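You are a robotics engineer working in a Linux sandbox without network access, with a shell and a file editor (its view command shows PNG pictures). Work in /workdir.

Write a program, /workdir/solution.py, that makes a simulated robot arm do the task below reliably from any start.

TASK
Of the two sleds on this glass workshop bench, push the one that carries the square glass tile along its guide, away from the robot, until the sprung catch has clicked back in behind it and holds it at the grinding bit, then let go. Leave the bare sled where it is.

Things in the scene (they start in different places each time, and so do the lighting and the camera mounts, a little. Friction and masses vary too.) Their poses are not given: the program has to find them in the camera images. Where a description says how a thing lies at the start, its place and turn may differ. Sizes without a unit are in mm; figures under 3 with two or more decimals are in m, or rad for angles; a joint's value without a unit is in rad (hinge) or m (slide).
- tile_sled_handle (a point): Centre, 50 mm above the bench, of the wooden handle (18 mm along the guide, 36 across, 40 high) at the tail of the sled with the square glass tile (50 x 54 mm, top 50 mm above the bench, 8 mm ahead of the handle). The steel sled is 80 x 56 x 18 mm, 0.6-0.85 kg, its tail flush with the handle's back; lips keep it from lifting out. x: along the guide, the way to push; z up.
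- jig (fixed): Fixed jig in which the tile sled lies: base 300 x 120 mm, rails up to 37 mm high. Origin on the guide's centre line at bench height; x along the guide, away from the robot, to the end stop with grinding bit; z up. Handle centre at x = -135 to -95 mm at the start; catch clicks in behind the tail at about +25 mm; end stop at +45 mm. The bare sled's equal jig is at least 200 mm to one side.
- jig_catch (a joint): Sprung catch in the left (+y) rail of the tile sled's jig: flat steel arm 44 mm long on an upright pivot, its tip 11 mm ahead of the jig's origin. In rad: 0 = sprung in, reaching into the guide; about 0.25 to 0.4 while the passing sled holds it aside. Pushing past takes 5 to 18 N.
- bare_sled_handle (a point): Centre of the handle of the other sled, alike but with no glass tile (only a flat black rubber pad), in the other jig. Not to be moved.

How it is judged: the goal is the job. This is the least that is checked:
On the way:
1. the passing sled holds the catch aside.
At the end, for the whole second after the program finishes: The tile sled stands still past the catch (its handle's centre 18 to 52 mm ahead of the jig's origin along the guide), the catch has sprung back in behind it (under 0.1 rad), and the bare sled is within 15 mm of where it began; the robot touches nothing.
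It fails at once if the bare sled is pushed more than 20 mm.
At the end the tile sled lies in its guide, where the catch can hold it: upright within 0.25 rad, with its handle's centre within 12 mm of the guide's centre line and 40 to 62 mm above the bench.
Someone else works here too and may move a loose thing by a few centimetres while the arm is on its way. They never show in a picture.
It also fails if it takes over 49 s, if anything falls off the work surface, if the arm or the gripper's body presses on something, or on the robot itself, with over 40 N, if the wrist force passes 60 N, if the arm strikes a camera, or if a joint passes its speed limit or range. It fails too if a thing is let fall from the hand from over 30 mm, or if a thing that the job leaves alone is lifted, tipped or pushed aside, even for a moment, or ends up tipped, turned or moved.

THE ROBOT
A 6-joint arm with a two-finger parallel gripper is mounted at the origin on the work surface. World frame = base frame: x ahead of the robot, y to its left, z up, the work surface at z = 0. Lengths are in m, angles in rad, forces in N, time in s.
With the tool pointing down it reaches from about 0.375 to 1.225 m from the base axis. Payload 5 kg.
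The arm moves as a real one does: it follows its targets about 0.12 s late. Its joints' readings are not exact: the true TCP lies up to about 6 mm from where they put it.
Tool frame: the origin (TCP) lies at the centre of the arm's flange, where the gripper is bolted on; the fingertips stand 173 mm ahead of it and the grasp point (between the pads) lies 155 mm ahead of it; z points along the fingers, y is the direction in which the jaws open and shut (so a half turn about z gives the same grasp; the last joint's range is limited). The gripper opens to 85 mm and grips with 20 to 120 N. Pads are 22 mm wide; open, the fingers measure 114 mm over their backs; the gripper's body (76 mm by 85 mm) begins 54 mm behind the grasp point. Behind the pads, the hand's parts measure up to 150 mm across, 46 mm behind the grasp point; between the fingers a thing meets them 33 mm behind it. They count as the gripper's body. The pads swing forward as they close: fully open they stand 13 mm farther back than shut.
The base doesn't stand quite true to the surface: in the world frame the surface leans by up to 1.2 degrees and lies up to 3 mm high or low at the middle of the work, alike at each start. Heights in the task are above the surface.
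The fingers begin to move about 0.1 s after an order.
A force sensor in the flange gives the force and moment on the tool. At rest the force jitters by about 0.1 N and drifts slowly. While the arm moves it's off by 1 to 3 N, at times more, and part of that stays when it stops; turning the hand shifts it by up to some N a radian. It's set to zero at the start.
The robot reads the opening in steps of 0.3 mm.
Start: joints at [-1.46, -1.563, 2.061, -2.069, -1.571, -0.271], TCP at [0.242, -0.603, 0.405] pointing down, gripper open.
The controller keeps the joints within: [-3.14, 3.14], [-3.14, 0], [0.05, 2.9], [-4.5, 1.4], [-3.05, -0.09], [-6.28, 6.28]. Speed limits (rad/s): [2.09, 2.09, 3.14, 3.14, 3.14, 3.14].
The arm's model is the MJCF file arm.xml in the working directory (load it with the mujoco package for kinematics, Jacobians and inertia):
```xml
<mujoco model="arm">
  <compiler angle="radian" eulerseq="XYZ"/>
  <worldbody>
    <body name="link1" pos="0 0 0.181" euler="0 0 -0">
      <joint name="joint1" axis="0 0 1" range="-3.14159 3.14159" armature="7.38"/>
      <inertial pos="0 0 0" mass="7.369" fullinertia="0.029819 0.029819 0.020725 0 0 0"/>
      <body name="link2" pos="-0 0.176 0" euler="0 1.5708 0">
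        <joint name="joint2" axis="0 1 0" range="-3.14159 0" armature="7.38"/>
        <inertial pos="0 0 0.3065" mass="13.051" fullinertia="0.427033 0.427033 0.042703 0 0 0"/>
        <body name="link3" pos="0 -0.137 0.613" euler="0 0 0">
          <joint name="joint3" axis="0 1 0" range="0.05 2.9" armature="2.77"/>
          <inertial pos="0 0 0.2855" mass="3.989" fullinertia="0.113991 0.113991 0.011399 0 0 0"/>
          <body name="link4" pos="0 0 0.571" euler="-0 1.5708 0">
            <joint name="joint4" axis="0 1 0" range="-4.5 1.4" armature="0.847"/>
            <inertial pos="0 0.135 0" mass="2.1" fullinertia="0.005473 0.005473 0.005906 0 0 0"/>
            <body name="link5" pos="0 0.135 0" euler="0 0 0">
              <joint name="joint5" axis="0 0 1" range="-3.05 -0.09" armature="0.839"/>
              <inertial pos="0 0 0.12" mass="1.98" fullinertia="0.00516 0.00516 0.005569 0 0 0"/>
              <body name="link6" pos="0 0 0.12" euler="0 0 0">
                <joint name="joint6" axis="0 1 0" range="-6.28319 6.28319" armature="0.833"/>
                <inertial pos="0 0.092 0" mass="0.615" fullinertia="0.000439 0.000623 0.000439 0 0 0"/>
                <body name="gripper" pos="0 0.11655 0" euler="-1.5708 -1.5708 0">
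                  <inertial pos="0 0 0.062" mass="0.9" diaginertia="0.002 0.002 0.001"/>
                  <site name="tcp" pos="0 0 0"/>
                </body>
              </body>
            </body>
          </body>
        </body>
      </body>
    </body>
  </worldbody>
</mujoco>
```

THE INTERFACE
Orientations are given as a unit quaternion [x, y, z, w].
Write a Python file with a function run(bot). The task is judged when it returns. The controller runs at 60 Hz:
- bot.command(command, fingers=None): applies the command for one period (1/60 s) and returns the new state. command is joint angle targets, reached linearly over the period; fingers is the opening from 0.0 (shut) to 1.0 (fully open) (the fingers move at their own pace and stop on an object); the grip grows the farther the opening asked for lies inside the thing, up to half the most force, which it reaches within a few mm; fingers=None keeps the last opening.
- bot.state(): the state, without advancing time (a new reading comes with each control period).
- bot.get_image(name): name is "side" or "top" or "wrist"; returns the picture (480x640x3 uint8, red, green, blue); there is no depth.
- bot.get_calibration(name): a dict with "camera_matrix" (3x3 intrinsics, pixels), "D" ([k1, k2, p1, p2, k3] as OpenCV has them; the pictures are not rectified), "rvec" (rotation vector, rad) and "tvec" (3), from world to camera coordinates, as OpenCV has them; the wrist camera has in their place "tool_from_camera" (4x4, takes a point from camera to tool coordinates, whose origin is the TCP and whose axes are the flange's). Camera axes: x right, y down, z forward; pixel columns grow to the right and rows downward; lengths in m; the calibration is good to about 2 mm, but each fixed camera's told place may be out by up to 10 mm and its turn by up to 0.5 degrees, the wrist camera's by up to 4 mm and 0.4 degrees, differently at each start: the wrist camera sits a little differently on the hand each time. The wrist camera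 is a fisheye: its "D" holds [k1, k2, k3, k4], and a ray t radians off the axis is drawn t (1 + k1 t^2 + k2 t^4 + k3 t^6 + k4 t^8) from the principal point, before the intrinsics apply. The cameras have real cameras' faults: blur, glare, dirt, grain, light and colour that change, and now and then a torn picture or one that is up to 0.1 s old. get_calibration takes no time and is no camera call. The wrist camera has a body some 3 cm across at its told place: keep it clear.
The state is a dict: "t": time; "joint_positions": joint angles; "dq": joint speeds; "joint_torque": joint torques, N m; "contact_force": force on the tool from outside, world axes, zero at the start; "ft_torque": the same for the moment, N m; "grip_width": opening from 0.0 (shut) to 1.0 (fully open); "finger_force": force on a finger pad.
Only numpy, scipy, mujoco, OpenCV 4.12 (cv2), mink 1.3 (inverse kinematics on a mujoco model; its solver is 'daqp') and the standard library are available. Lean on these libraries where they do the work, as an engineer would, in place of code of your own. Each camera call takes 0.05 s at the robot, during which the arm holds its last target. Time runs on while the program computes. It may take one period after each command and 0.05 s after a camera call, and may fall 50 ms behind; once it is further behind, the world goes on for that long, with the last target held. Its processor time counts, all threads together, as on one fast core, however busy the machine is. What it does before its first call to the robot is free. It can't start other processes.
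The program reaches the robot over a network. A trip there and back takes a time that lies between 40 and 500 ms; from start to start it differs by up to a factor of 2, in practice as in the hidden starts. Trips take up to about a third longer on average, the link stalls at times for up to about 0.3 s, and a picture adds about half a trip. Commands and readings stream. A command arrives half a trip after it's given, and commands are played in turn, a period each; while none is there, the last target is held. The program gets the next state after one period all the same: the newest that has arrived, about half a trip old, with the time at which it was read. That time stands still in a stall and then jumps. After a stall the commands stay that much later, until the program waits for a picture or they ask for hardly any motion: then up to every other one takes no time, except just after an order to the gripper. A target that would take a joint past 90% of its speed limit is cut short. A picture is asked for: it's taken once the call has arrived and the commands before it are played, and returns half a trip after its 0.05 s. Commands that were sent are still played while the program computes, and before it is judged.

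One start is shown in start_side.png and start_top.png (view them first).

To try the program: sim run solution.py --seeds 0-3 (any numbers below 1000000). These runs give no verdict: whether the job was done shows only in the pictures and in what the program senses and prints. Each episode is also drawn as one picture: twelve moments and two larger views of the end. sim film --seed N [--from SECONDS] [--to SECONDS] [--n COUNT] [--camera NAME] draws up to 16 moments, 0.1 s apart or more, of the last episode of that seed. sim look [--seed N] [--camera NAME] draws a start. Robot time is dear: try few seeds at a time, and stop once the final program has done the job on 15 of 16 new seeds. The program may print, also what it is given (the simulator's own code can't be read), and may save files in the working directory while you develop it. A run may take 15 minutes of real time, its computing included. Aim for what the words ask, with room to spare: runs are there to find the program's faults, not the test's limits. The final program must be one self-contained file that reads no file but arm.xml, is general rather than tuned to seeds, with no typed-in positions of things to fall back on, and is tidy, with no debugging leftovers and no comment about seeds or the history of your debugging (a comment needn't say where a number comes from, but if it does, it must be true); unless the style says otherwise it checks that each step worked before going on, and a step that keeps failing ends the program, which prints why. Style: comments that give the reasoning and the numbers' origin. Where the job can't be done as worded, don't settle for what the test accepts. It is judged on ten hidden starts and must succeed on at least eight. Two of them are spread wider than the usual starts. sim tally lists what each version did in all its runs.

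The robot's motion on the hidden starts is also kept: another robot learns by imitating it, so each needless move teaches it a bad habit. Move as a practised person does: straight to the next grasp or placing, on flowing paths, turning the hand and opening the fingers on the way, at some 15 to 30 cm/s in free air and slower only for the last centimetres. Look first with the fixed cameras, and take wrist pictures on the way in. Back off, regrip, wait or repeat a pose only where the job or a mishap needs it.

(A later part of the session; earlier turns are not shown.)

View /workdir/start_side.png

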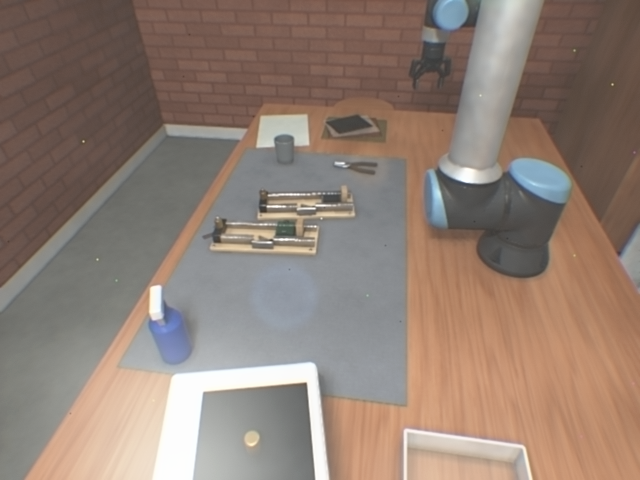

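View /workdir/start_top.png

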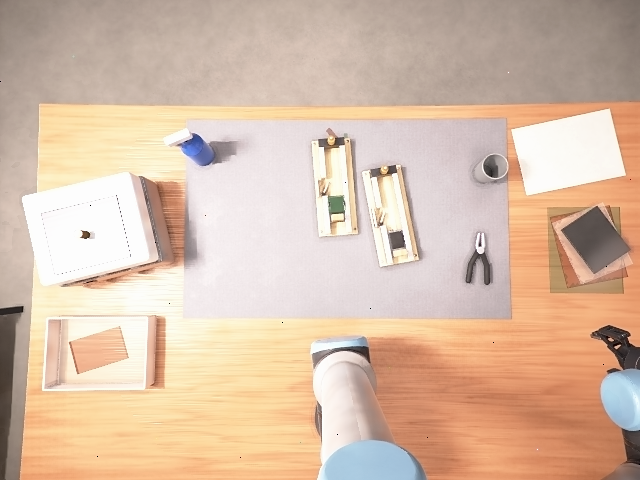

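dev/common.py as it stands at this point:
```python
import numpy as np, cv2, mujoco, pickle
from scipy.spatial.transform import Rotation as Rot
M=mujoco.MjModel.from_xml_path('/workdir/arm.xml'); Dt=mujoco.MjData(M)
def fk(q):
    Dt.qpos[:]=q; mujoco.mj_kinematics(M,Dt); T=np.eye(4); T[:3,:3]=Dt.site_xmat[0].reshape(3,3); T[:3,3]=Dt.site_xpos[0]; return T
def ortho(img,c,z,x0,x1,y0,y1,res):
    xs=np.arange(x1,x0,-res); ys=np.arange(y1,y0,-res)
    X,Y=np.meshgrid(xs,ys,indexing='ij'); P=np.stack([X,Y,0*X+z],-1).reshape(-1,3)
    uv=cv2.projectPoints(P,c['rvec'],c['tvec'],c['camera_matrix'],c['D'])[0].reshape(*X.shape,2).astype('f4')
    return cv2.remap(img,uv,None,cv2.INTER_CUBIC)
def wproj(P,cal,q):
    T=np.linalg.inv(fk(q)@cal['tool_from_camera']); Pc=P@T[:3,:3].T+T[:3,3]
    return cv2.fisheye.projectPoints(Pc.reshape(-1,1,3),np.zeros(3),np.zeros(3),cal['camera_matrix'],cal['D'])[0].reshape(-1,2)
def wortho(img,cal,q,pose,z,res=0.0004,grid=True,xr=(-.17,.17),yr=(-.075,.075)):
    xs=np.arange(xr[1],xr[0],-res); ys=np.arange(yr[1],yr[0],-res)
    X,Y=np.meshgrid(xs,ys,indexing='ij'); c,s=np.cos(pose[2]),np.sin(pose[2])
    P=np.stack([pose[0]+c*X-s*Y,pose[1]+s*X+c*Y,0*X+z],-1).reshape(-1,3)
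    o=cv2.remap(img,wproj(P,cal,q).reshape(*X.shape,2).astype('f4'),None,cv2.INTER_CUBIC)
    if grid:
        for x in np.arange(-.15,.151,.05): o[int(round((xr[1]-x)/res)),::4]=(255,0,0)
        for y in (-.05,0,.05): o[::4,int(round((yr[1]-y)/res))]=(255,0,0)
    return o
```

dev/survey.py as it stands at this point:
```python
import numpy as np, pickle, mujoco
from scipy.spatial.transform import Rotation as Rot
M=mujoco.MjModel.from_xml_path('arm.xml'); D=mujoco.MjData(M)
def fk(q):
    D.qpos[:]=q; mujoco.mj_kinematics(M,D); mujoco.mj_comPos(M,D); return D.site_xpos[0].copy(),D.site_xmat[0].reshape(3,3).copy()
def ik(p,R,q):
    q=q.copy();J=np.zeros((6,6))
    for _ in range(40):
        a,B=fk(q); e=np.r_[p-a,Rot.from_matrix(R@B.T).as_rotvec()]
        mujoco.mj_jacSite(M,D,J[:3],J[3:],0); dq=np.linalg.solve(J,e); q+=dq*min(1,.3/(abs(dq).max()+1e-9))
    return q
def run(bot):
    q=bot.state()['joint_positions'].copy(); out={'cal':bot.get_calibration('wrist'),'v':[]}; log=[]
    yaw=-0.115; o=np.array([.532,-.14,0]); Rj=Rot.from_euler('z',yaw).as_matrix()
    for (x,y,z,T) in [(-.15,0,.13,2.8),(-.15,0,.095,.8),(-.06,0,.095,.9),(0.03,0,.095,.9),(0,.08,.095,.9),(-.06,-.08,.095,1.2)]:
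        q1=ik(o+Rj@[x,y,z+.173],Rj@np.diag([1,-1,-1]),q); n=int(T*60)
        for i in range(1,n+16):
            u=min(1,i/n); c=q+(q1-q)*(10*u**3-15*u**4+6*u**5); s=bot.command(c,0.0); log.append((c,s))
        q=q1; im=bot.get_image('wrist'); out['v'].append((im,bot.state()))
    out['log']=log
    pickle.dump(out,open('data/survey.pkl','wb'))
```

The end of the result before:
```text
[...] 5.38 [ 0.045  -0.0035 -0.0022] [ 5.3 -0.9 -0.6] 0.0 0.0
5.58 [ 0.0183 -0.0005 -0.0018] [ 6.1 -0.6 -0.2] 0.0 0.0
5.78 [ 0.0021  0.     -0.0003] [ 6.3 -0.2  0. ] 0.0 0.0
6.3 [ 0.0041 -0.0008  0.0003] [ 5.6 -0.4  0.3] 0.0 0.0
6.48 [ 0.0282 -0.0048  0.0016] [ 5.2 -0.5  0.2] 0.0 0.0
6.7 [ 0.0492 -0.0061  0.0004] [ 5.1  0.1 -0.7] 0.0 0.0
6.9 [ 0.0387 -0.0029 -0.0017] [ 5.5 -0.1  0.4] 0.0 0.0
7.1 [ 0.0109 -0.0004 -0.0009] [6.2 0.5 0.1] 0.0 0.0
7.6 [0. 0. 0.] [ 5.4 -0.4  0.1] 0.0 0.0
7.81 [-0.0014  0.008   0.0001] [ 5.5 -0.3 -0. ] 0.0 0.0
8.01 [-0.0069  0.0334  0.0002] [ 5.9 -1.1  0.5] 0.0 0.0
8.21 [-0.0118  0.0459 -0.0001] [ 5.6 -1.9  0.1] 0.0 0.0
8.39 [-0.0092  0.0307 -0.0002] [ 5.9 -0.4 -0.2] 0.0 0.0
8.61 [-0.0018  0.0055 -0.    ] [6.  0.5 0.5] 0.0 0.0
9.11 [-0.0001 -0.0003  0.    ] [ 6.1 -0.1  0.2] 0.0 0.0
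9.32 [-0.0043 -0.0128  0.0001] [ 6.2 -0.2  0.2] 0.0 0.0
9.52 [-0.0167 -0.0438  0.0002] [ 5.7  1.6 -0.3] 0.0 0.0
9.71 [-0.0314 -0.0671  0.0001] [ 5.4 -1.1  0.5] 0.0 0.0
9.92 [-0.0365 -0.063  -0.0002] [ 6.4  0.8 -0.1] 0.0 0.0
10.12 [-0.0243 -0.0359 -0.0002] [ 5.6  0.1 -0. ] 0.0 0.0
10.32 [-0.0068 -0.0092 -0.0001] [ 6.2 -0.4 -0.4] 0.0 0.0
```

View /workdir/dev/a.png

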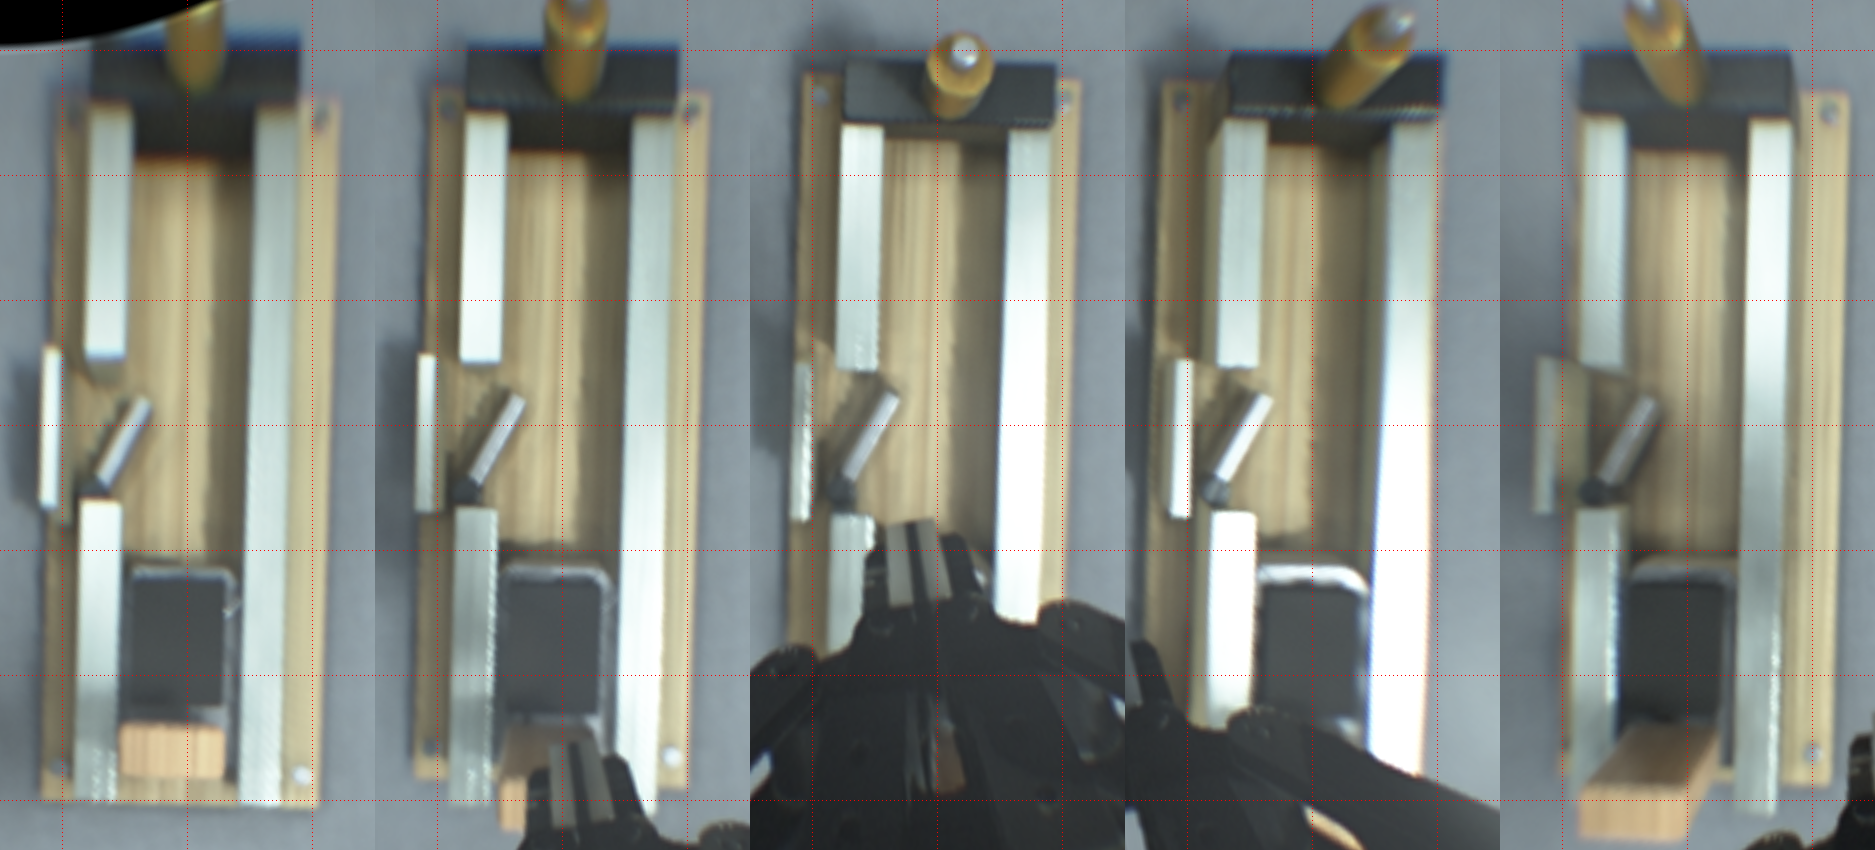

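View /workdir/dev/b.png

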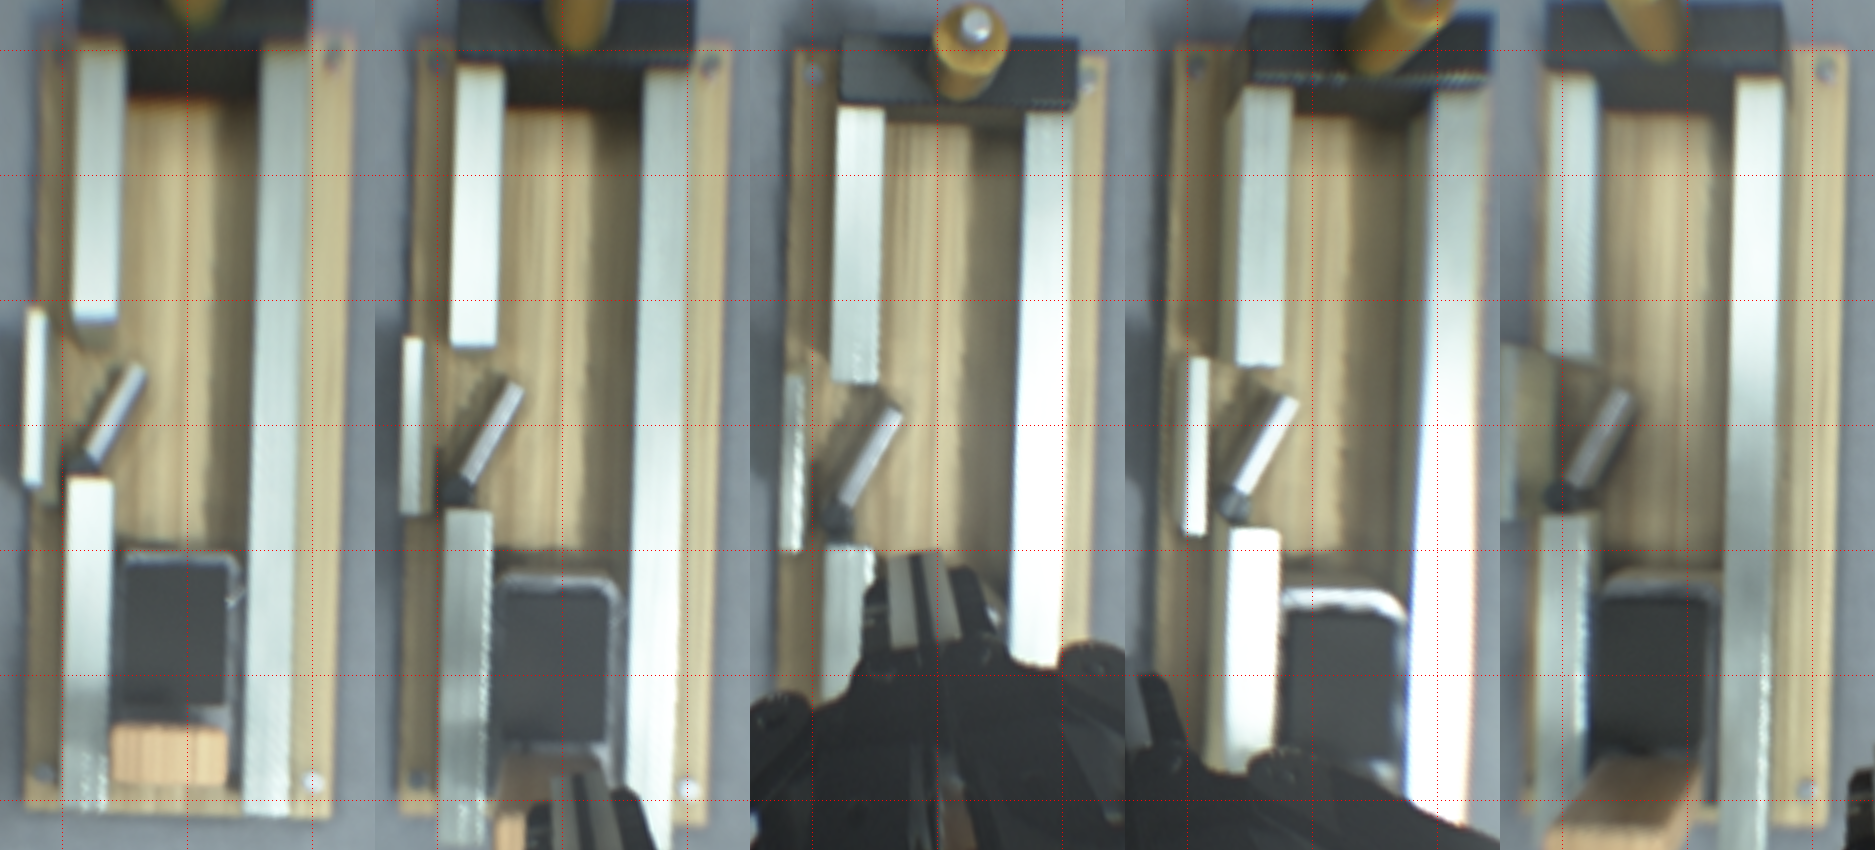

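```bash
cd /workdir; cat > dev/vis.py <<'E'
import cv2, numpy as np
from scipy.optimize import least_squares
from scipy.spatial.transform import Rotation
MM=1e-3
LOOKS={"mat":(0.0,0.0,0.0),"wood":(0.1,0.45,-0.15),"steel":(0.3,0.05,0.0),"black":(-0.8,0.0,0.0),"glass":(-0.6,0.2,0.45),"handle":(0.2,0.45,-0.25)}
TRUST=np.array([0.15,1.0,1.0])
JIG=[("wood",-150,150,-60,60,0,12),
("steel",-150,116,-40,-24,31,37),("steel",-150,-34,24,40,31,37),("steel",22,116,24,40,31,37),
("steel",-150,116,-40,-29,12,31),("steel",-150,-34,29,40,12,31),("steel",22,116,29,40,12,31),
("steel",-34,26,50,57,12,34),("black",116,140,-41,41,12,44),("wood",119,137,-9,9,44,70)]
SLED=[("black",-9,71,-28,28,12,30),("handle",-9,9,-18,18,30,70),("glass",17,67,-27,27,30,50)]

def features(img):
    r,g,b=cv2.split(cv2.log(cv2.GaussianBlur(img.astype(np.float32),(0,0),0.8)+20))
    return cv2.merge([(r+g+b)/3,(r+g)/2-b,g-r])
class View:
    def __init__(s,img,cal,flange=None):
        s.img=img;s.f=features(img);s.K=cal['camera_matrix'];s.D=cal['D'];s.fish=flange is not None
        if s.fish:
            T=flange@cal['tool_from_camera'];s.R=T[:3,:3];s.eye=T[:3,3];s.flange=flange
        else:
            s.R=Rotation.from_rotvec(cal['rvec']).as_matrix().T;s.eye=-s.R@cal['tvec']
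    def project(s,P):
        c=(P-s.eye)@s.R;x,y,z=c[...,0],c[...,1],c[...,2];r=np.hypot(x,y)+1e-9
        if s.fish:
            t=np.arctan2(r,z);k=t*np.polyval([*s.D[::-1],1],t*t)/r
        else:
            k=np.polyval([s.D[4],s.D[1],s.D[0],1],(r/z)**2)/z
        return np.stack([s.K[0,0]*k*x+s.K[0,2],s.K[1,1]*k*y+s.K[1,2]],-1)
    def sample(s,uv):
        return cv2.remap(s.f,uv.astype(np.float32),None,cv2.INTER_LINEAR,borderMode=cv2.BORDER_REPLICATE)
    def sees(s,P):
        uv=s.project(P);ok=(uv>6).all(-1)&(uv<[634,474]).all(-1)
        if s.fish:
            tip=s.project(s.flange[:3,:3]@[.011,0,.173]+s.flange[:3,3]);ok&=uv[:,1]<tip[1]-12
        return ok
def rot(p): return Rotation.from_euler('xyz',p[...,3:6]).as_matrix()
def to_world(p,pts,rides):
    q=pts+(p[...,6,None]*rides)[...,None]*np.array([1.,0,0])
    return q@np.swapaxes(rot(p),-1,-2)+p[...,None,:3]
def outline(step):
    P=[];A=[];Rd=[];I=[]
    for i,(m,*b) in enumerate(JIG+SLED):
        x0,x1,y0,y1,z0,z1=np.array(b)*MM
        for lv,z in ((5,z1),(4,z0)):
            c=np.array([(x0,y0,z),(x1,y0,z),(x1,y1,z),(x0,y1,z)])
            for k,(a,e) in enumerate(zip(c,np.roll(c,-1,0))):
                L=np.linalg.norm(e-a);n=max(1,round(L/step));u=(np.arange(n)+.5)/n
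                P+=list(a+u[:,None]*(e-a));A+=[(e-a)/L]*n;Rd+=[i>=len(JIG)]*n;I+=[(i,(2,1,3,0)[k],lv)]*n
    return np.array(P),np.array(A),np.array(Rd),np.array(I)
def cast(eye,pts,s):
    B=np.array([b[1:] for b in JIG+SLED])*MM;B[len(JIG):,:2]+=s
    d=(pts-eye)[:,None,:];t0=(B[:,0::2]-eye)/d;t1=(B[:,1::2]-eye)/d
    a=np.minimum(t0,t1).max(-1);b=np.maximum(t0,t1).min(-1);a[a>b]=np.inf
    col=np.array([LOOKS[x[0]] for x in JIG+SLED])[a.argmin(1)];t=a.min(1);col[np.isinf(t)]=LOOKS['mat']
    return col,t
def edges(v,p,half,ol):
    P,A,rides,I=ol;eye=(v.eye-p[:3])@rot(p);Q=P+np.outer(rides*p[6],[1,0,0])
    n=np.cross(A,Q-eye);n/=np.linalg.norm(n,axis=1,keepdims=True)
    ca,_=cast(eye,Q+half*n,p[6]);cb,_=cast(eye,Q-half*n,p[6]);_,t=cast(eye,Q,p[6])
    d=ca-cb;w=d*TRUST;e=(w*d).sum(1)
    ok=(t>.995)&(e>.05)&v.sees(to_world(p,P,rides))
    return P[ok],n[ok],rides[ok],w[ok]/e[ok,None],I[ok]
def locate(v,p,E,reach):
    P,n,rides,w,I=E;uv=v.project(to_world(p,P,rides));g=v.project(to_world(p,P+MM*n,rides))-uv
    g/=np.linalg.norm(g,axis=1,keepdims=True);o=np.arange(-reach-1.5,reach+1.6,.5)
    f=np.einsum('nkc,nc->nk',v.sample(uv[:,None]+o[:,None]*g[:,None]),w);r=f[:,4:]-f[:,:-4];o=o[2:-2]
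    k=r[:,1:-1].argmax(1)+1;i=np.arange(len(k));a,b,c=r[i,k-1],r[i,k],r[i,k+1]
    ok=(b>.1)&(b>a)&(b>=c);off=o[k]+.25*(a-c)/np.minimum(a-2*b+c,-1e-6)
    return uv+off[:,None]*g,g,ok
E
cat > dev/bundle.py <<'E'
import sys;sys.path.insert(0,'dev')
from common import *
import vis; from vis import *
d=pickle.load(open('data/survey.pkl','rb'))
vis.SLED[2]=("black",17,67,-20,20,30,32)
V=[View(im,d['cal'],fk(s['joint_positions'])) for im,s in d['v']]
ps=[np.array([.574,-.160,0.004,0,0,-.305,-.127]) for v in V]
B0=np.array([b[1:] for b in JIG+SLED],float);B=B0.copy()
for it,reach in enumerate((6,4,3,2,2,2)):
    ol=outline(.005);obs=[]
    for v,p in zip(V,ps):
        E=edges(v,p,.002,ol);uv,g,ok=locate(v,p,E,reach);obs.append([a[ok] for a in (*E,uv,g)])
    sig=np.full(B.shape,1e-3 if it<2 else 3.);sig[0,:4]=1e-3;sig[0,4]=1e-3;sig[1:4,5]=1e-3;sig[11]=1e-3
    def res(x):
        dB=x[42:].reshape(B.shape);r=[]
        for k,(v,(P,n,rd,w,I,uv,g)) in enumerate(zip(V,obs)):
            P=P.copy();i=np.arange(len(P));P[i,I[:,1]//2]+=dB[I[:,0],I[:,1]]*MM;P[:,2]+=dB[I[:,0],I[:,2]]*MM
            p=x[7*k:7*k+7].copy();p[6]=x[6]
            r.append(((v.project(to_world(p,P,rd))-uv)*g).sum(1))
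        return np.concatenate(r+[((B+dB-B0)/sig).ravel()])
    s=least_squares(res,np.r_[np.ravel(ps),np.zeros(B.size)],loss='soft_l1',f_scale=.5,x_scale='jac',max_nfev=15)
    ps=s.x[:42].reshape(6,7).copy();ps[:,6]=ps[0,6];B=B+s.x[42:].reshape(B.shape)
    for i in range(len(B)):
        L,j=(JIG,i) if i<len(JIG) else (SLED,i-len(JIG));L[j]=(L[j][0],*B[i])
    print(np.median(abs(s.fun)))
np.set_printoptions(suppress=True,linewidth=150);print((ps*1000).round(1));print(B.round(1))
L=[]
for v,p in list(zip(V,ps))[:6:2]:
    im=cv2.resize(v.img[:,:,::-1],None,fx=3,fy=3,interpolation=cv2.INTER_CUBIC);E=edges(v,p,.002,outline(.005))
    for u in v.project(to_world(p,E[0],E[2])): cv2.circle(im,tuple(int(a) for a in u*3+1.5),1,(0,0,255),-1)
    L.append(im[:960,720:1360] if len(L)<2 else im[:960,900:1540])
cv2.imwrite('dev/a.png',np.hstack(L))
E
python3 dev/bundle.py
```

View /workdir/dev/a.png

```text
0.4847766436068092
0.456448452824536
0.27307840337765815
0.24592901405920536
0.224699625085868
0.2012459385434689
[[ 569.7 -159.    11.5  -18.    -6.8 -311.  -122.8]
 [ 569.9 -159.1   10.9  -17.7   -9.  -311.3 -122.8]
 [ 571.4 -159.    11.   -21.4    0.3 -310.5 -122.8]
 [ 572.5 -158.4   11.9  -28.3    7.1 -316.1 -122.8]
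 [ 572.8 -159.2    8.9  -60.8    0.2 -313.2 -122.8]
 [ 572.  -160.1    7.6    3.5   -7.6 -312.8 -122.8]]
[[-150.   150.   -60.    60.     0.    11.1]
 [-150.   117.8  -39.5  -22.6   36.6   37. ]
 [-150.   -31.4   23.1   39.7   37.2   37. ]
 [  23.1  118.4   22.8   39.7   37.    37. ]
 [-150.   116.   -39.   -28.1   11.2   31.1]
 [-150.   -35.    29.1   40.    12.2   31. ]
 [  23.4  116.    29.9   40.7    9.2   29. ]
 [ -32.8   25.5   50.1   55.4    8.2   50.4]
 [ 118.8  140.5  -38.9   39.2   17.9   42.2]
 [ 120.   135.4   -9.1    7.9   44.4   73.6]
 [  -9.    67.4  -28.    28.    12.    29.8]
 [  -9.     9.   -18.    18.    30.    70. ]
 [  17.    65.1  -23.    20.    38.7   38.8]]
```

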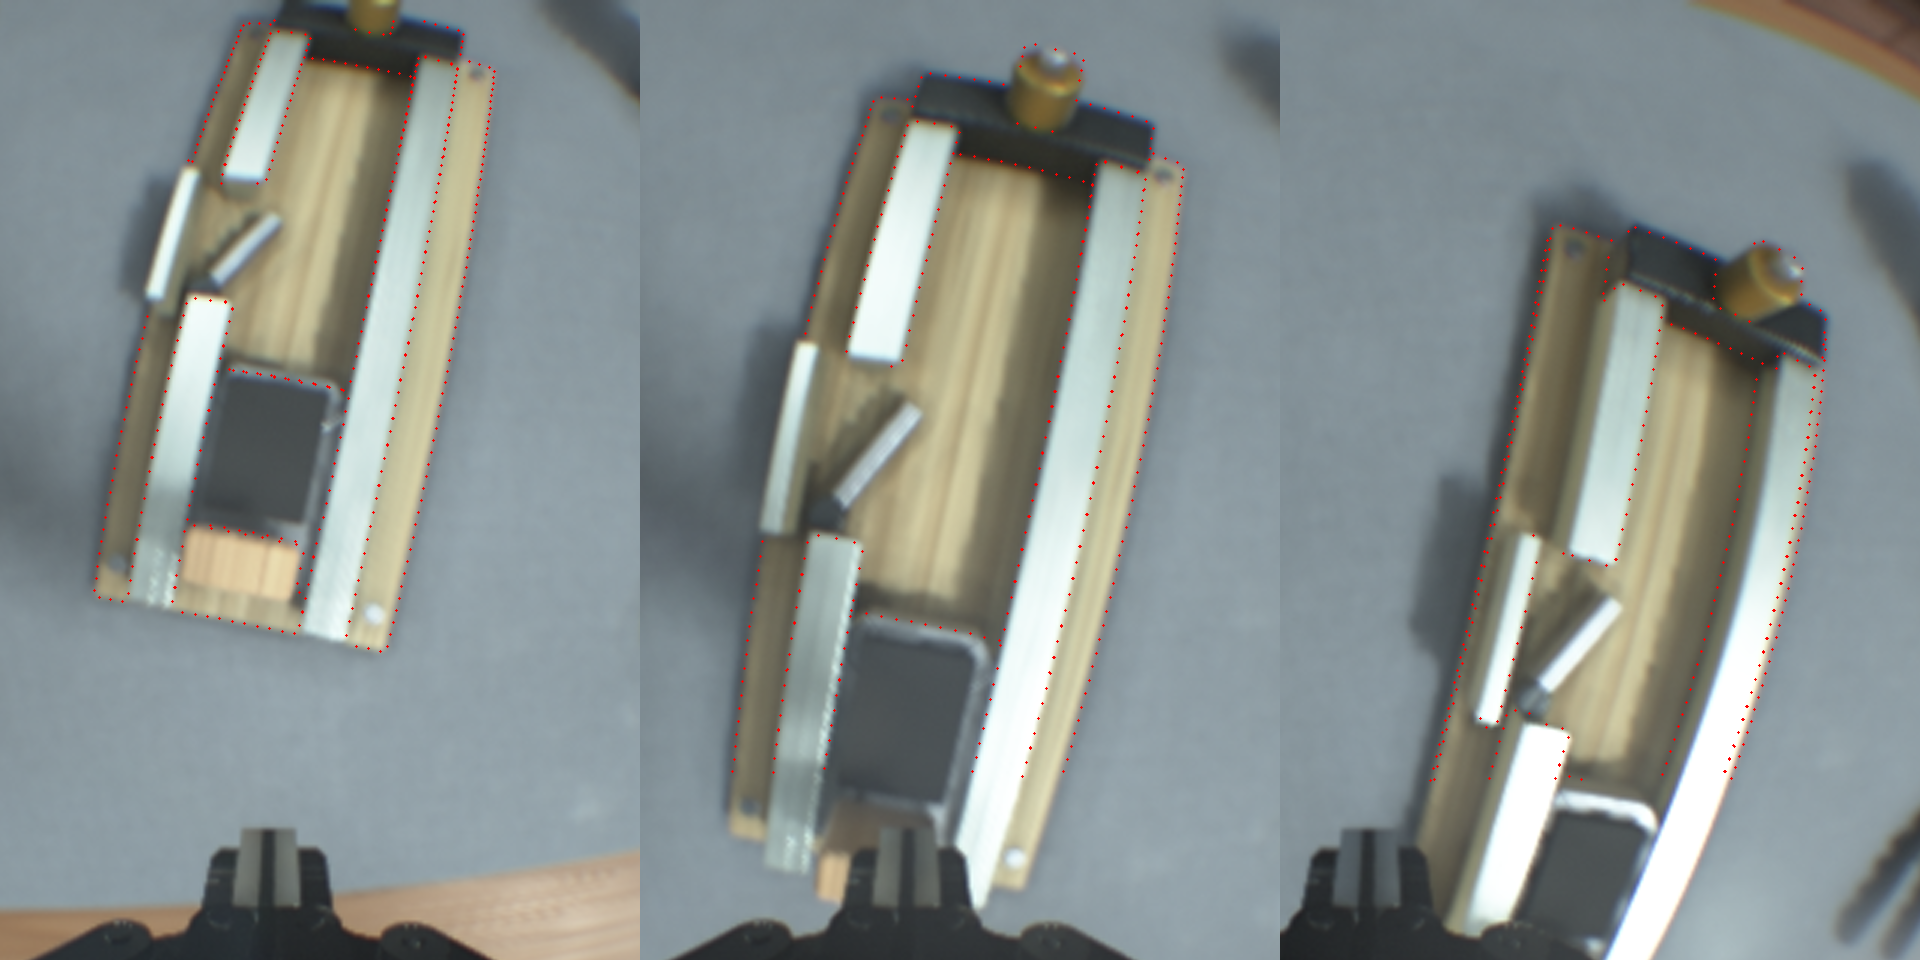

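```bash
cd /workdir; cat > solution.py <<'E'
"""Push the sled with the glass tile along its guide until the catch holds it.

1. The fixed cameras find the green tile and, around it, the jig (to 1-2 cm).
2. The hand swings over, shutting its fingers on the way, to just behind the handle.
3. A wrist picture gives the jig and the sled to a few mm, wherever the sled is by then.
4. One stroke dips behind the handle, pushes it along the guide and lifts off.
5. A second wrist picture checks that the sled is home and the catch is in.

The handle is pushed with the shut fingertips, not gripped: the guide steers the sled, so
a sideways error of the arm merely slides the fingers on the handle and loads nothing.
"""
from collections import namedtuple

import cv2
import mink
import mujoco
import numpy as np
from scipy.optimize import least_squares
from scipy.spatial.transform import Rotation

MM = 1e-3
PERIOD = 1 / 60


class Failure(Exception):
    """A step that did not work; its message says why."""


# ------------------------------------------------------------------ the jig's model

# How each material looks, as log (brightness, yellowness, greenness) relative to the grey
# mat; rough values. Only differences across an edge are used, and a difference of logs
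# hardly changes with the light's strength or colour.
LOOKS = {
    "mat": (0.0, 0.0, 0.0),
    "wood": (0.1, 0.45, -0.15),
    "steel": (0.3, 0.05, 0.0),
    "flank": (-0.2, 0.25, -0.05),  # upright steel, which mirrors the wood below it
    "black": (-0.8, 0.0, 0.0),
    "glass": (-0.6, 0.2, 0.45),
}
TRUST = np.array([0.15, 1.0, 1.0])  # brightness counts least: shadows have edges too

# Boxes (material, x0, x1, y0, y1, z0, z1) in mm in the jig's frame. The base, the rails'
# height, the sled, the handle and the tile are the task's figures; the rest was measured
# in wrist pictures.
JIG = [
    ("wood", -150, 150, -60, 60, 0, 12),  # base
    ("steel", -150, 118, -40, -23, 33, 37),  # right lip
    ("steel", -150, -32, 23, 40, 33, 37),  # left lip, behind the catch
    ("steel", 23, 118, 23, 40, 33, 37),  # left lip, ahead of the catch
    ("flank", -150, 118, -40, -29, 12, 33),  # the rails under those lips
    ("flank", -150, -32, 29, 40, 12, 33),
    ("flank", 23, 118, 29, 40, 12, 33),
    ("steel", -33, 26, 50, 56, 12, 42),  # plate behind the catch's spring
    ("black", 118, 140, -40, 40, 12, 42),  # end stop
    ("wood", 120, 136, -9, 9, 42, 72),  # grinding bit: brass is as yellow as wood
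]
SLED = [  # x counts from the handle's centre
    ("black", -9, 69, -28, 28, 12, 30),  # steel body, in the lips' shade
    ("wood", -9, 9, -18, 18, 30, 70),  # handle
    ("glass", 17, 67, -27, 27, 30, 50),  # tile
]
BOXES = np.array([box[1:] for box in JIG + SLED]) * MM
BOX_LOOKS = np.array([LOOKS[box[0]] for box in JIG + SLED])
TILE_CENTRE = np.array([42, 0, 45]) * MM  # of what shows of it, from the handle's foot

# A pose is (x, y, z, roll, pitch, yaw) of the jig, then the handle's place along the guide.
X, Y, Z, ROLL, PITCH, YAW, SLIDE = range(7)

# Points on the model's edges, each with the direction across its edge, whether it rides on
# the sled, and weights that turn a change of look across it into 1 if it is as expected.
Edges = namedtuple("Edges", "points across rides weights")


def axes(pose):
    """The jig's axes in the world, for one pose or many."""
    return Rotation.from_euler("xyz", pose[..., ROLL:SLIDE]).as_matrix()


def to_world(pose, points, rides=False):
    """Takes points from the jig's frame to the world, for one pose or many."""
    points = points + (pose[..., SLIDE, None] * rides)[..., None] * [1, 0, 0]
    return points @ np.swapaxes(axes(pose), -1, -2) + pose[..., None, :3]


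def outline(step):
    """Points, `step` apart, on the boxes' level edges: place, direction, on the sled?"""
    rows = []
    for i, (x0, x1, y0, y1, z0, z1) in enumerate(BOXES):
        for z in (z0, z1):
            corners = np.array([(x0, y0, z), (x1, y0, z), (x1, y1, z), (x0, y1, z)])
            for a, b in zip(corners, np.roll(corners, -1, axis=0)):
                length = np.linalg.norm(b - a)
                n = max(1, round(length / step))
                rows += [(a + (k + 0.5) / n * (b - a), (b - a) / length, i >= len(JIG))
                         for k in range(n)]
    return [np.array(column) for column in zip(*rows)]


OUTLINE = outline(6 * MM)


def cast(eye, points, slide):
    """What rays from `eye` through `points` hit first, and how far out (1 = the point)."""
    boxes = BOXES.copy()
    boxes[len(JIG):, :2] += slide
    rays = (points - eye)[:, None]
    low, high = (boxes[:, 0::2] - eye) / rays, (boxes[:, 1::2] - eye) / rays
    enter = np.minimum(low, high).max(axis=-1)
    enter[enter > np.maximum(low, high).min(axis=-1)] = np.inf
    depth = enter.min(axis=1)
    look = np.where(np.isinf(depth)[:, None], LOOKS["mat"], BOX_LOOKS[enter.argmin(axis=1)])
    return look, depth


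# ------------------------------------------------------------------ seeing

FINGERTIP = np.array([0, 0, 173]) * MM  # in the tool frame, fingers shut
PAD_HALF_WIDTH = 11 * MM


class View:
    """One picture with its camera. `flange` is the hand's pose, for the wrist camera."""

    def __init__(self, image, calibration, flange=None):
        # The blur tames grain, and the offset keeps the logs of dark pixels quiet.
        r, g, b = cv2.split(cv2.log(cv2.GaussianBlur(np.float32(image), (0, 0), 0.8) + 20))
        self.look = cv2.merge([(r + g + b) / 3, (r + g) / 2 - b, g - r])
        self.K, self.D = calibration["camera_matrix"], calibration["D"]
        self.fisheye = flange is not None
        self.last_row = image.shape[0]
        if self.fisheye:
            camera = flange @ calibration["tool_from_camera"]
            self.R, self.eye = camera[:3, :3], camera[:3, 3]
            # The hand fills the picture from the fingertips' near edge down.
            edge = flange[:3, :3] @ (FINGERTIP + [PAD_HALF_WIDTH, 0, 0]) + flange[:3, 3]
            self.last_row = self.project(edge)[1]
        else:
            self.R = Rotation.from_rotvec(calibration["rvec"]).as_matrix().T
            self.eye = -self.R @ calibration["tvec"]

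    def project(self, points):
        """Pixels of world points. (cv2's projectPoints also works out Jacobians, too slow
        for the search; the fixed cameras' distortion is purely radial.)"""
        x, y, z = np.moveaxis((points - self.eye) @ self.R, -1, 0)
        r = np.sqrt(x * x + y * y) + 1e-9
        if self.fisheye:
            t = np.arctan2(r, z)
            scale = t * np.polyval([*self.D[::-1], 1], t * t) / r
        else:
            scale = np.polyval([*self.D[[4, 1, 0]], 1], (r / z) ** 2) / z
        return np.stack([self.K[0, 0] * scale * x + self.K[0, 2],
                         self.K[1, 1] * scale * y + self.K[1, 2]], axis=-1)

    def sample(self, pixels):
        return cv2.remap(self.look, np.float32(pixels), None, cv2.INTER_LINEAR,
                         borderMode=cv2.BORDER_REPLICATE)

    def edges(self, pose, half_width):
        """The edges that this camera should see, with the jig at about `pose`."""
        points, along, rides = OUTLINE
        eye = (self.eye - pose[:3]) @ axes(pose)
        placed = points + np.outer(rides, [pose[SLIDE], 0, 0])
        pixels = self.project(to_world(pose, placed))
        limit = np.array([self.look.shape[1], self.last_row])
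        shown = ((pixels > 8) & (pixels < limit - 8)).all(axis=1)
        shown[shown] = cast(eye, placed[shown], pose[SLIDE])[1] > 0.995
        points, along, rides, placed = (a[shown] for a in (points, along, rides, placed))
        across = np.cross(along, placed - eye)
        across /= np.linalg.norm(across, axis=1, keepdims=True)
        change = (cast(eye, placed + half_width * across, pose[SLIDE])[0]
                  - cast(eye, placed - half_width * across, pose[SLIDE])[0])
        strength = (TRUST * change ** 2).sum(axis=1)
        keep = strength > 0.05  # leaves out edges between materials that look alike
        return Edges(points[keep], across[keep], rides[keep],
                     TRUST * change[keep] / strength[keep, None])

    def agreement(self, poses, edges, half_width):
        """For each pose and edge point: 1 if the edge is there, 0 if none, -1 if reversed."""
        ahead, behind = (
            self.sample(self.project(to_world(poses, edges.points + d * edges.across, edges.rides)))
            for d in (half_width, -half_width))
        # Saturating lets a washed-out edge count nearly as much as a crisp one.
        return np.tanh(3 * np.einsum("pnc,nc->pn", ahead - behind, edges.weights))

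    def best(self, poses, half_width, stride=1):
        """The pose that fits best; edges count if they are within about `half_width`."""
        edges = Edges(*(a[::stride] for a in self.edges(poses.mean(axis=0), half_width)))
        if not len(edges.points):
            return poses[0], 0.0
        scores = self.agreement(poses, edges, half_width).mean(axis=1)
        return poses[scores.argmax()], scores.max()

    def refine(self, pose, prior, spread, reaches):
        """Finds each edge within `reach` pixels and fits the pose to them, a few times."""
        for reach in reaches:
            edges = self.edges(pose, 2 * MM)
            pixels, normals = (
                self.project(to_world(pose, edges.points + d * edges.across, edges.rides))
                for d in (0, MM))
            normals -= pixels
            normals /= np.linalg.norm(normals, axis=1, keepdims=True)
            steps = np.arange(-reach - 1.5, reach + 1.6, 0.5)
            profile = np.einsum("nkc,nc->nk",
                                self.sample(pixels[:, None] + steps[:, None] * normals[:, None]),
                                edges.weights)
            slope = profile[:, 4:] - profile[:, :-4]  # over two pixels
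            peak = slope[:, 1:-1].argmax(axis=1) + 1
            a, b, c = (slope[np.arange(len(peak)), peak + k] for k in (-1, 0, 1))
            found = (b > 0.1) & (b > a) & (b >= c)
            # A parabola through the peak and its neighbours places it between the samples.
            offset = steps[2:-2][peak] + 0.25 * (a - c) / np.minimum(a - 2 * b + c, -1e-6)
            seen = pixels + offset[:, None] * normals

            def misfit(p):
                error = self.project(to_world(p, edges.points, edges.rides)) - seen
                return (error * normals).sum(axis=1)[found]

            # Cauchy's loss, by hand so that it spares the prior, discounts shadows' edges.
            def residuals(p):
                e = misfit(p)
                return np.r_[np.sign(e) * np.sqrt(np.log1p(e * e)), 2 * (p - prior) / spread]

            pose = least_squares(residuals, pose, x_scale=spread, max_nfev=6).x
        return pose

    def quality(self, pose, half_width):
        """How well the jig's edges and the sled's edges agree with the picture."""
        edges = self.edges(pose, half_width)
        agreement = self.agreement(pose[None], edges, half_width)[0]
        return [agreement[part].sum() / max(part.sum(), 1) for part in (~edges.rides, edges.rides)]

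    def green_spots(self):
        """World places, at the tile's height, of the few greenest tile-sized spots."""
        green = self.look[..., 2] + 0.3 * self.look[..., 1]  # blue things have g > r as well
        # The tile is about 15 pixels wide in both fixed cameras.
        spots = cv2.blur(green, (9, 9)) - cv2.blur(green, (31, 31))
        rows, columns = np.nonzero((spots == cv2.dilate(spots, np.ones((21, 21)))) & (spots > 0.04))
        if not len(rows):
            return []
        order = np.argsort(-spots[rows, columns])
        flat = cv2.undistortPoints(np.float64([columns, rows]).T[order, None], self.K, self.D)
        rays = cv2.convertPointsToHomogeneous(flat)[:, 0] @ self.R.T
        places = self.eye + rays * (TILE_CENTRE[2] - self.eye[2]) / rays[:, 2:]
        # The tile is below the camera, ahead of the robot and within its reach.
        reach = np.hypot(places[:, 0], places[:, 1])
        return places[(rays[:, 2] < 0) & (places[:, 0] > 0.2) & (reach > 0.3) & (reach < 1.1)][:5]


def varied(pose, changes):
    """All combinations of the given changes {index: values} to a pose."""
    grids = np.meshgrid(*changes.values())
    poses = np.tile(pose, (grids[0].size, 1))
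    poses[:, list(changes)] += np.stack([g.ravel() for g in grids], axis=1)
    return poses


def span(limit, step):
    return np.arange(-limit, limit + step / 2, step)


def find_jig(view):
    """The tile's jig in a fixed camera's picture: (score, pose), or (0, None)."""
    # The guide leads away from the robot; the handle starts at -115 +- 20 mm, and someone
    # may have moved it a few cm more.
    start = np.array([0, 0, 0, 0, 0, 0, -115 * MM])
    poses = varied(start, {YAW: span(0.9, 0.06), SLIDE: span(48 * MM, 12 * MM)})
    tile = to_world(poses, TILE_CENTRE[None], rides=True)[:, 0]
    fits = [view.best(poses + np.r_[spot - tile.mean(axis=0), 0, 0, 0, 0] * 0
                      + np.pad(spot - tile, ((0, 0), (0, 4))), 7 * MM, stride=3)
            for spot in view.green_spots()]
    if not fits:
        return 0.0, None
    pose, _ = max(fits, key=lambda fit: fit[1])
    # From this far off, height and lean can't be told, so they are held at zero.
    pose = view.refine(pose, pose, np.array([0.02, 0.02, 1e-4, 1e-4, 1e-4, 0.1, 0.02]), (3, 2))
    return min(view.quality(pose, 4 * MM)), pose


def measure(view, guess):
    """The jig and its sled in a wrist picture, from a guess good to 3 cm: pose, quality."""
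    pose, _ = view.best(varied(guess, {X: span(32 * MM, 8 * MM), Y: span(30 * MM, 6 * MM),
                                       YAW: span(0.08, 0.04)}), 6 * MM, stride=3)
    pose, _ = view.best(varied(pose, {SLIDE: span(80 * MM, 3 * MM)}), 4 * MM)
    # The bench is level at z = 0 but for its own 3 mm and 1.2 degrees and the arm's errors.
    prior = pose * [1, 1, 0, 0, 0, 1, 1]
    spread = np.array([0.02, 0.02, 0.008, 0.015, 0.015, 0.1, 0.02])
    pose = view.refine(pose, prior, spread, (6, 3, 2))
    return pose, view.quality(pose, 2.5 * MM)
E
cat > dev/t1.py <<'E'
import sys,glob,time;sys.path[:0]=['dev','.']
from common import *
import solution as S
cv2.setNumThreads(1);np.set_printoptions(suppress=True,linewidth=150)
L=[]
for f in sorted(glob.glob('data/g*.pkl')):
    d=pickle.load(open(f,'rb'))
    for n in('top','side'):
        t=time.process_time();v=S.View(d[n][0],d[n+'_cal']);sc,p=S.find_jig(v);t=time.process_time()-t
        print(f[5:8],n[:3],round(sc,2),(p*1000).round()[[0,1,5,6]],np.round(v.quality(p,.004),2),len(v.green_spots()),round(t,3))
E
OMP_NUM_THREADS=1 OPENBLAS_NUM_THREADS=1 python3 dev/t1.py
```

```text
g00 top 0.06 [ 652. -600.  350.  -90.] [0.17 0.06] 5 0.233
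g00 sid 0.48 [ 676.  135. -187.  -97.] [0.59 0.48] 5 0.191
g01 top 0.46 [ 633.  -61.  180. -133.] [0.46 0.6 ] 5 0.226
g01 sid 0.53 [ 636.  -74.  142. -135.] [0.53 0.61] 5 0.18
g02 top 0.59 [ 634.  -40.   33. -131.] [0.71 0.59] 5 0.228
g02 sid 0.54 [ 628.  -40.   33. -124.] [0.55 0.54] 5 0.187
g03 top 0.75 [ 638.   68. -174. -114.] [0.79 0.75] 5 0.22
g03 sid 0.53 [ 636.   71. -169. -107.] [0.53 0.54] 5 0.184
g04 top 0.68 [ 657.  206. -168. -109.] [0.74 0.68] 5 0.192
g04 sid 0.41 [ 659.  212. -180. -115.] [0.65 0.41] 5 0.131
g05 top 0.5 [ 591. -156.  -94.  -96.] [0.5  0.58] 5 0.172
g05 sid 0.38 [ 591. -154.  -93.  -89.] [0.43 0.38] 5 0.135
g06 top 0.74 [ 522.  118.  113. -115.] [0.84 0.74] 5 0.173
g06 sid 0.62 [ 518.  104.  108. -117.] [0.68 0.62] 5 0.145
g07 top 0.59 [ 613.  130.  -48. -130.] [0.68 0.59] 5 0.168
g07 sid 0.57 [ 615.  131.  -63. -133.] [0.63 0.57] 5 0.152
g08 top 0.7 [ 537. -142. -107. -119.] [0.71 0.7 ] 5 0.152
g08 sid 0.52 [ 534. -139. -113. -109.] [0.52 0.66] 5 0.142
g09 top 0.34 [ 639.  -31.  106. -118.] [0.34 0.45] 5 0.152
g09 sid 0.55 [ 624.   -8.  119. -113.] [0.55 0.55] 5 0.131
g10 top 0.21 [ 485.  228. -188. -111.] [0.21 0.34] 5 0.159
g10 sid 0.6 [ 509.  223. -182. -113.] [0.6  0.64] 5 0.145
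g11 top 0.62 [ 564.   29. -144.  -98.] [0.62 0.64] 5 0.152
g11 sid 0.51 [ 570.   38. -147.  -98.] [0.55 0.51] 5 0.126
```

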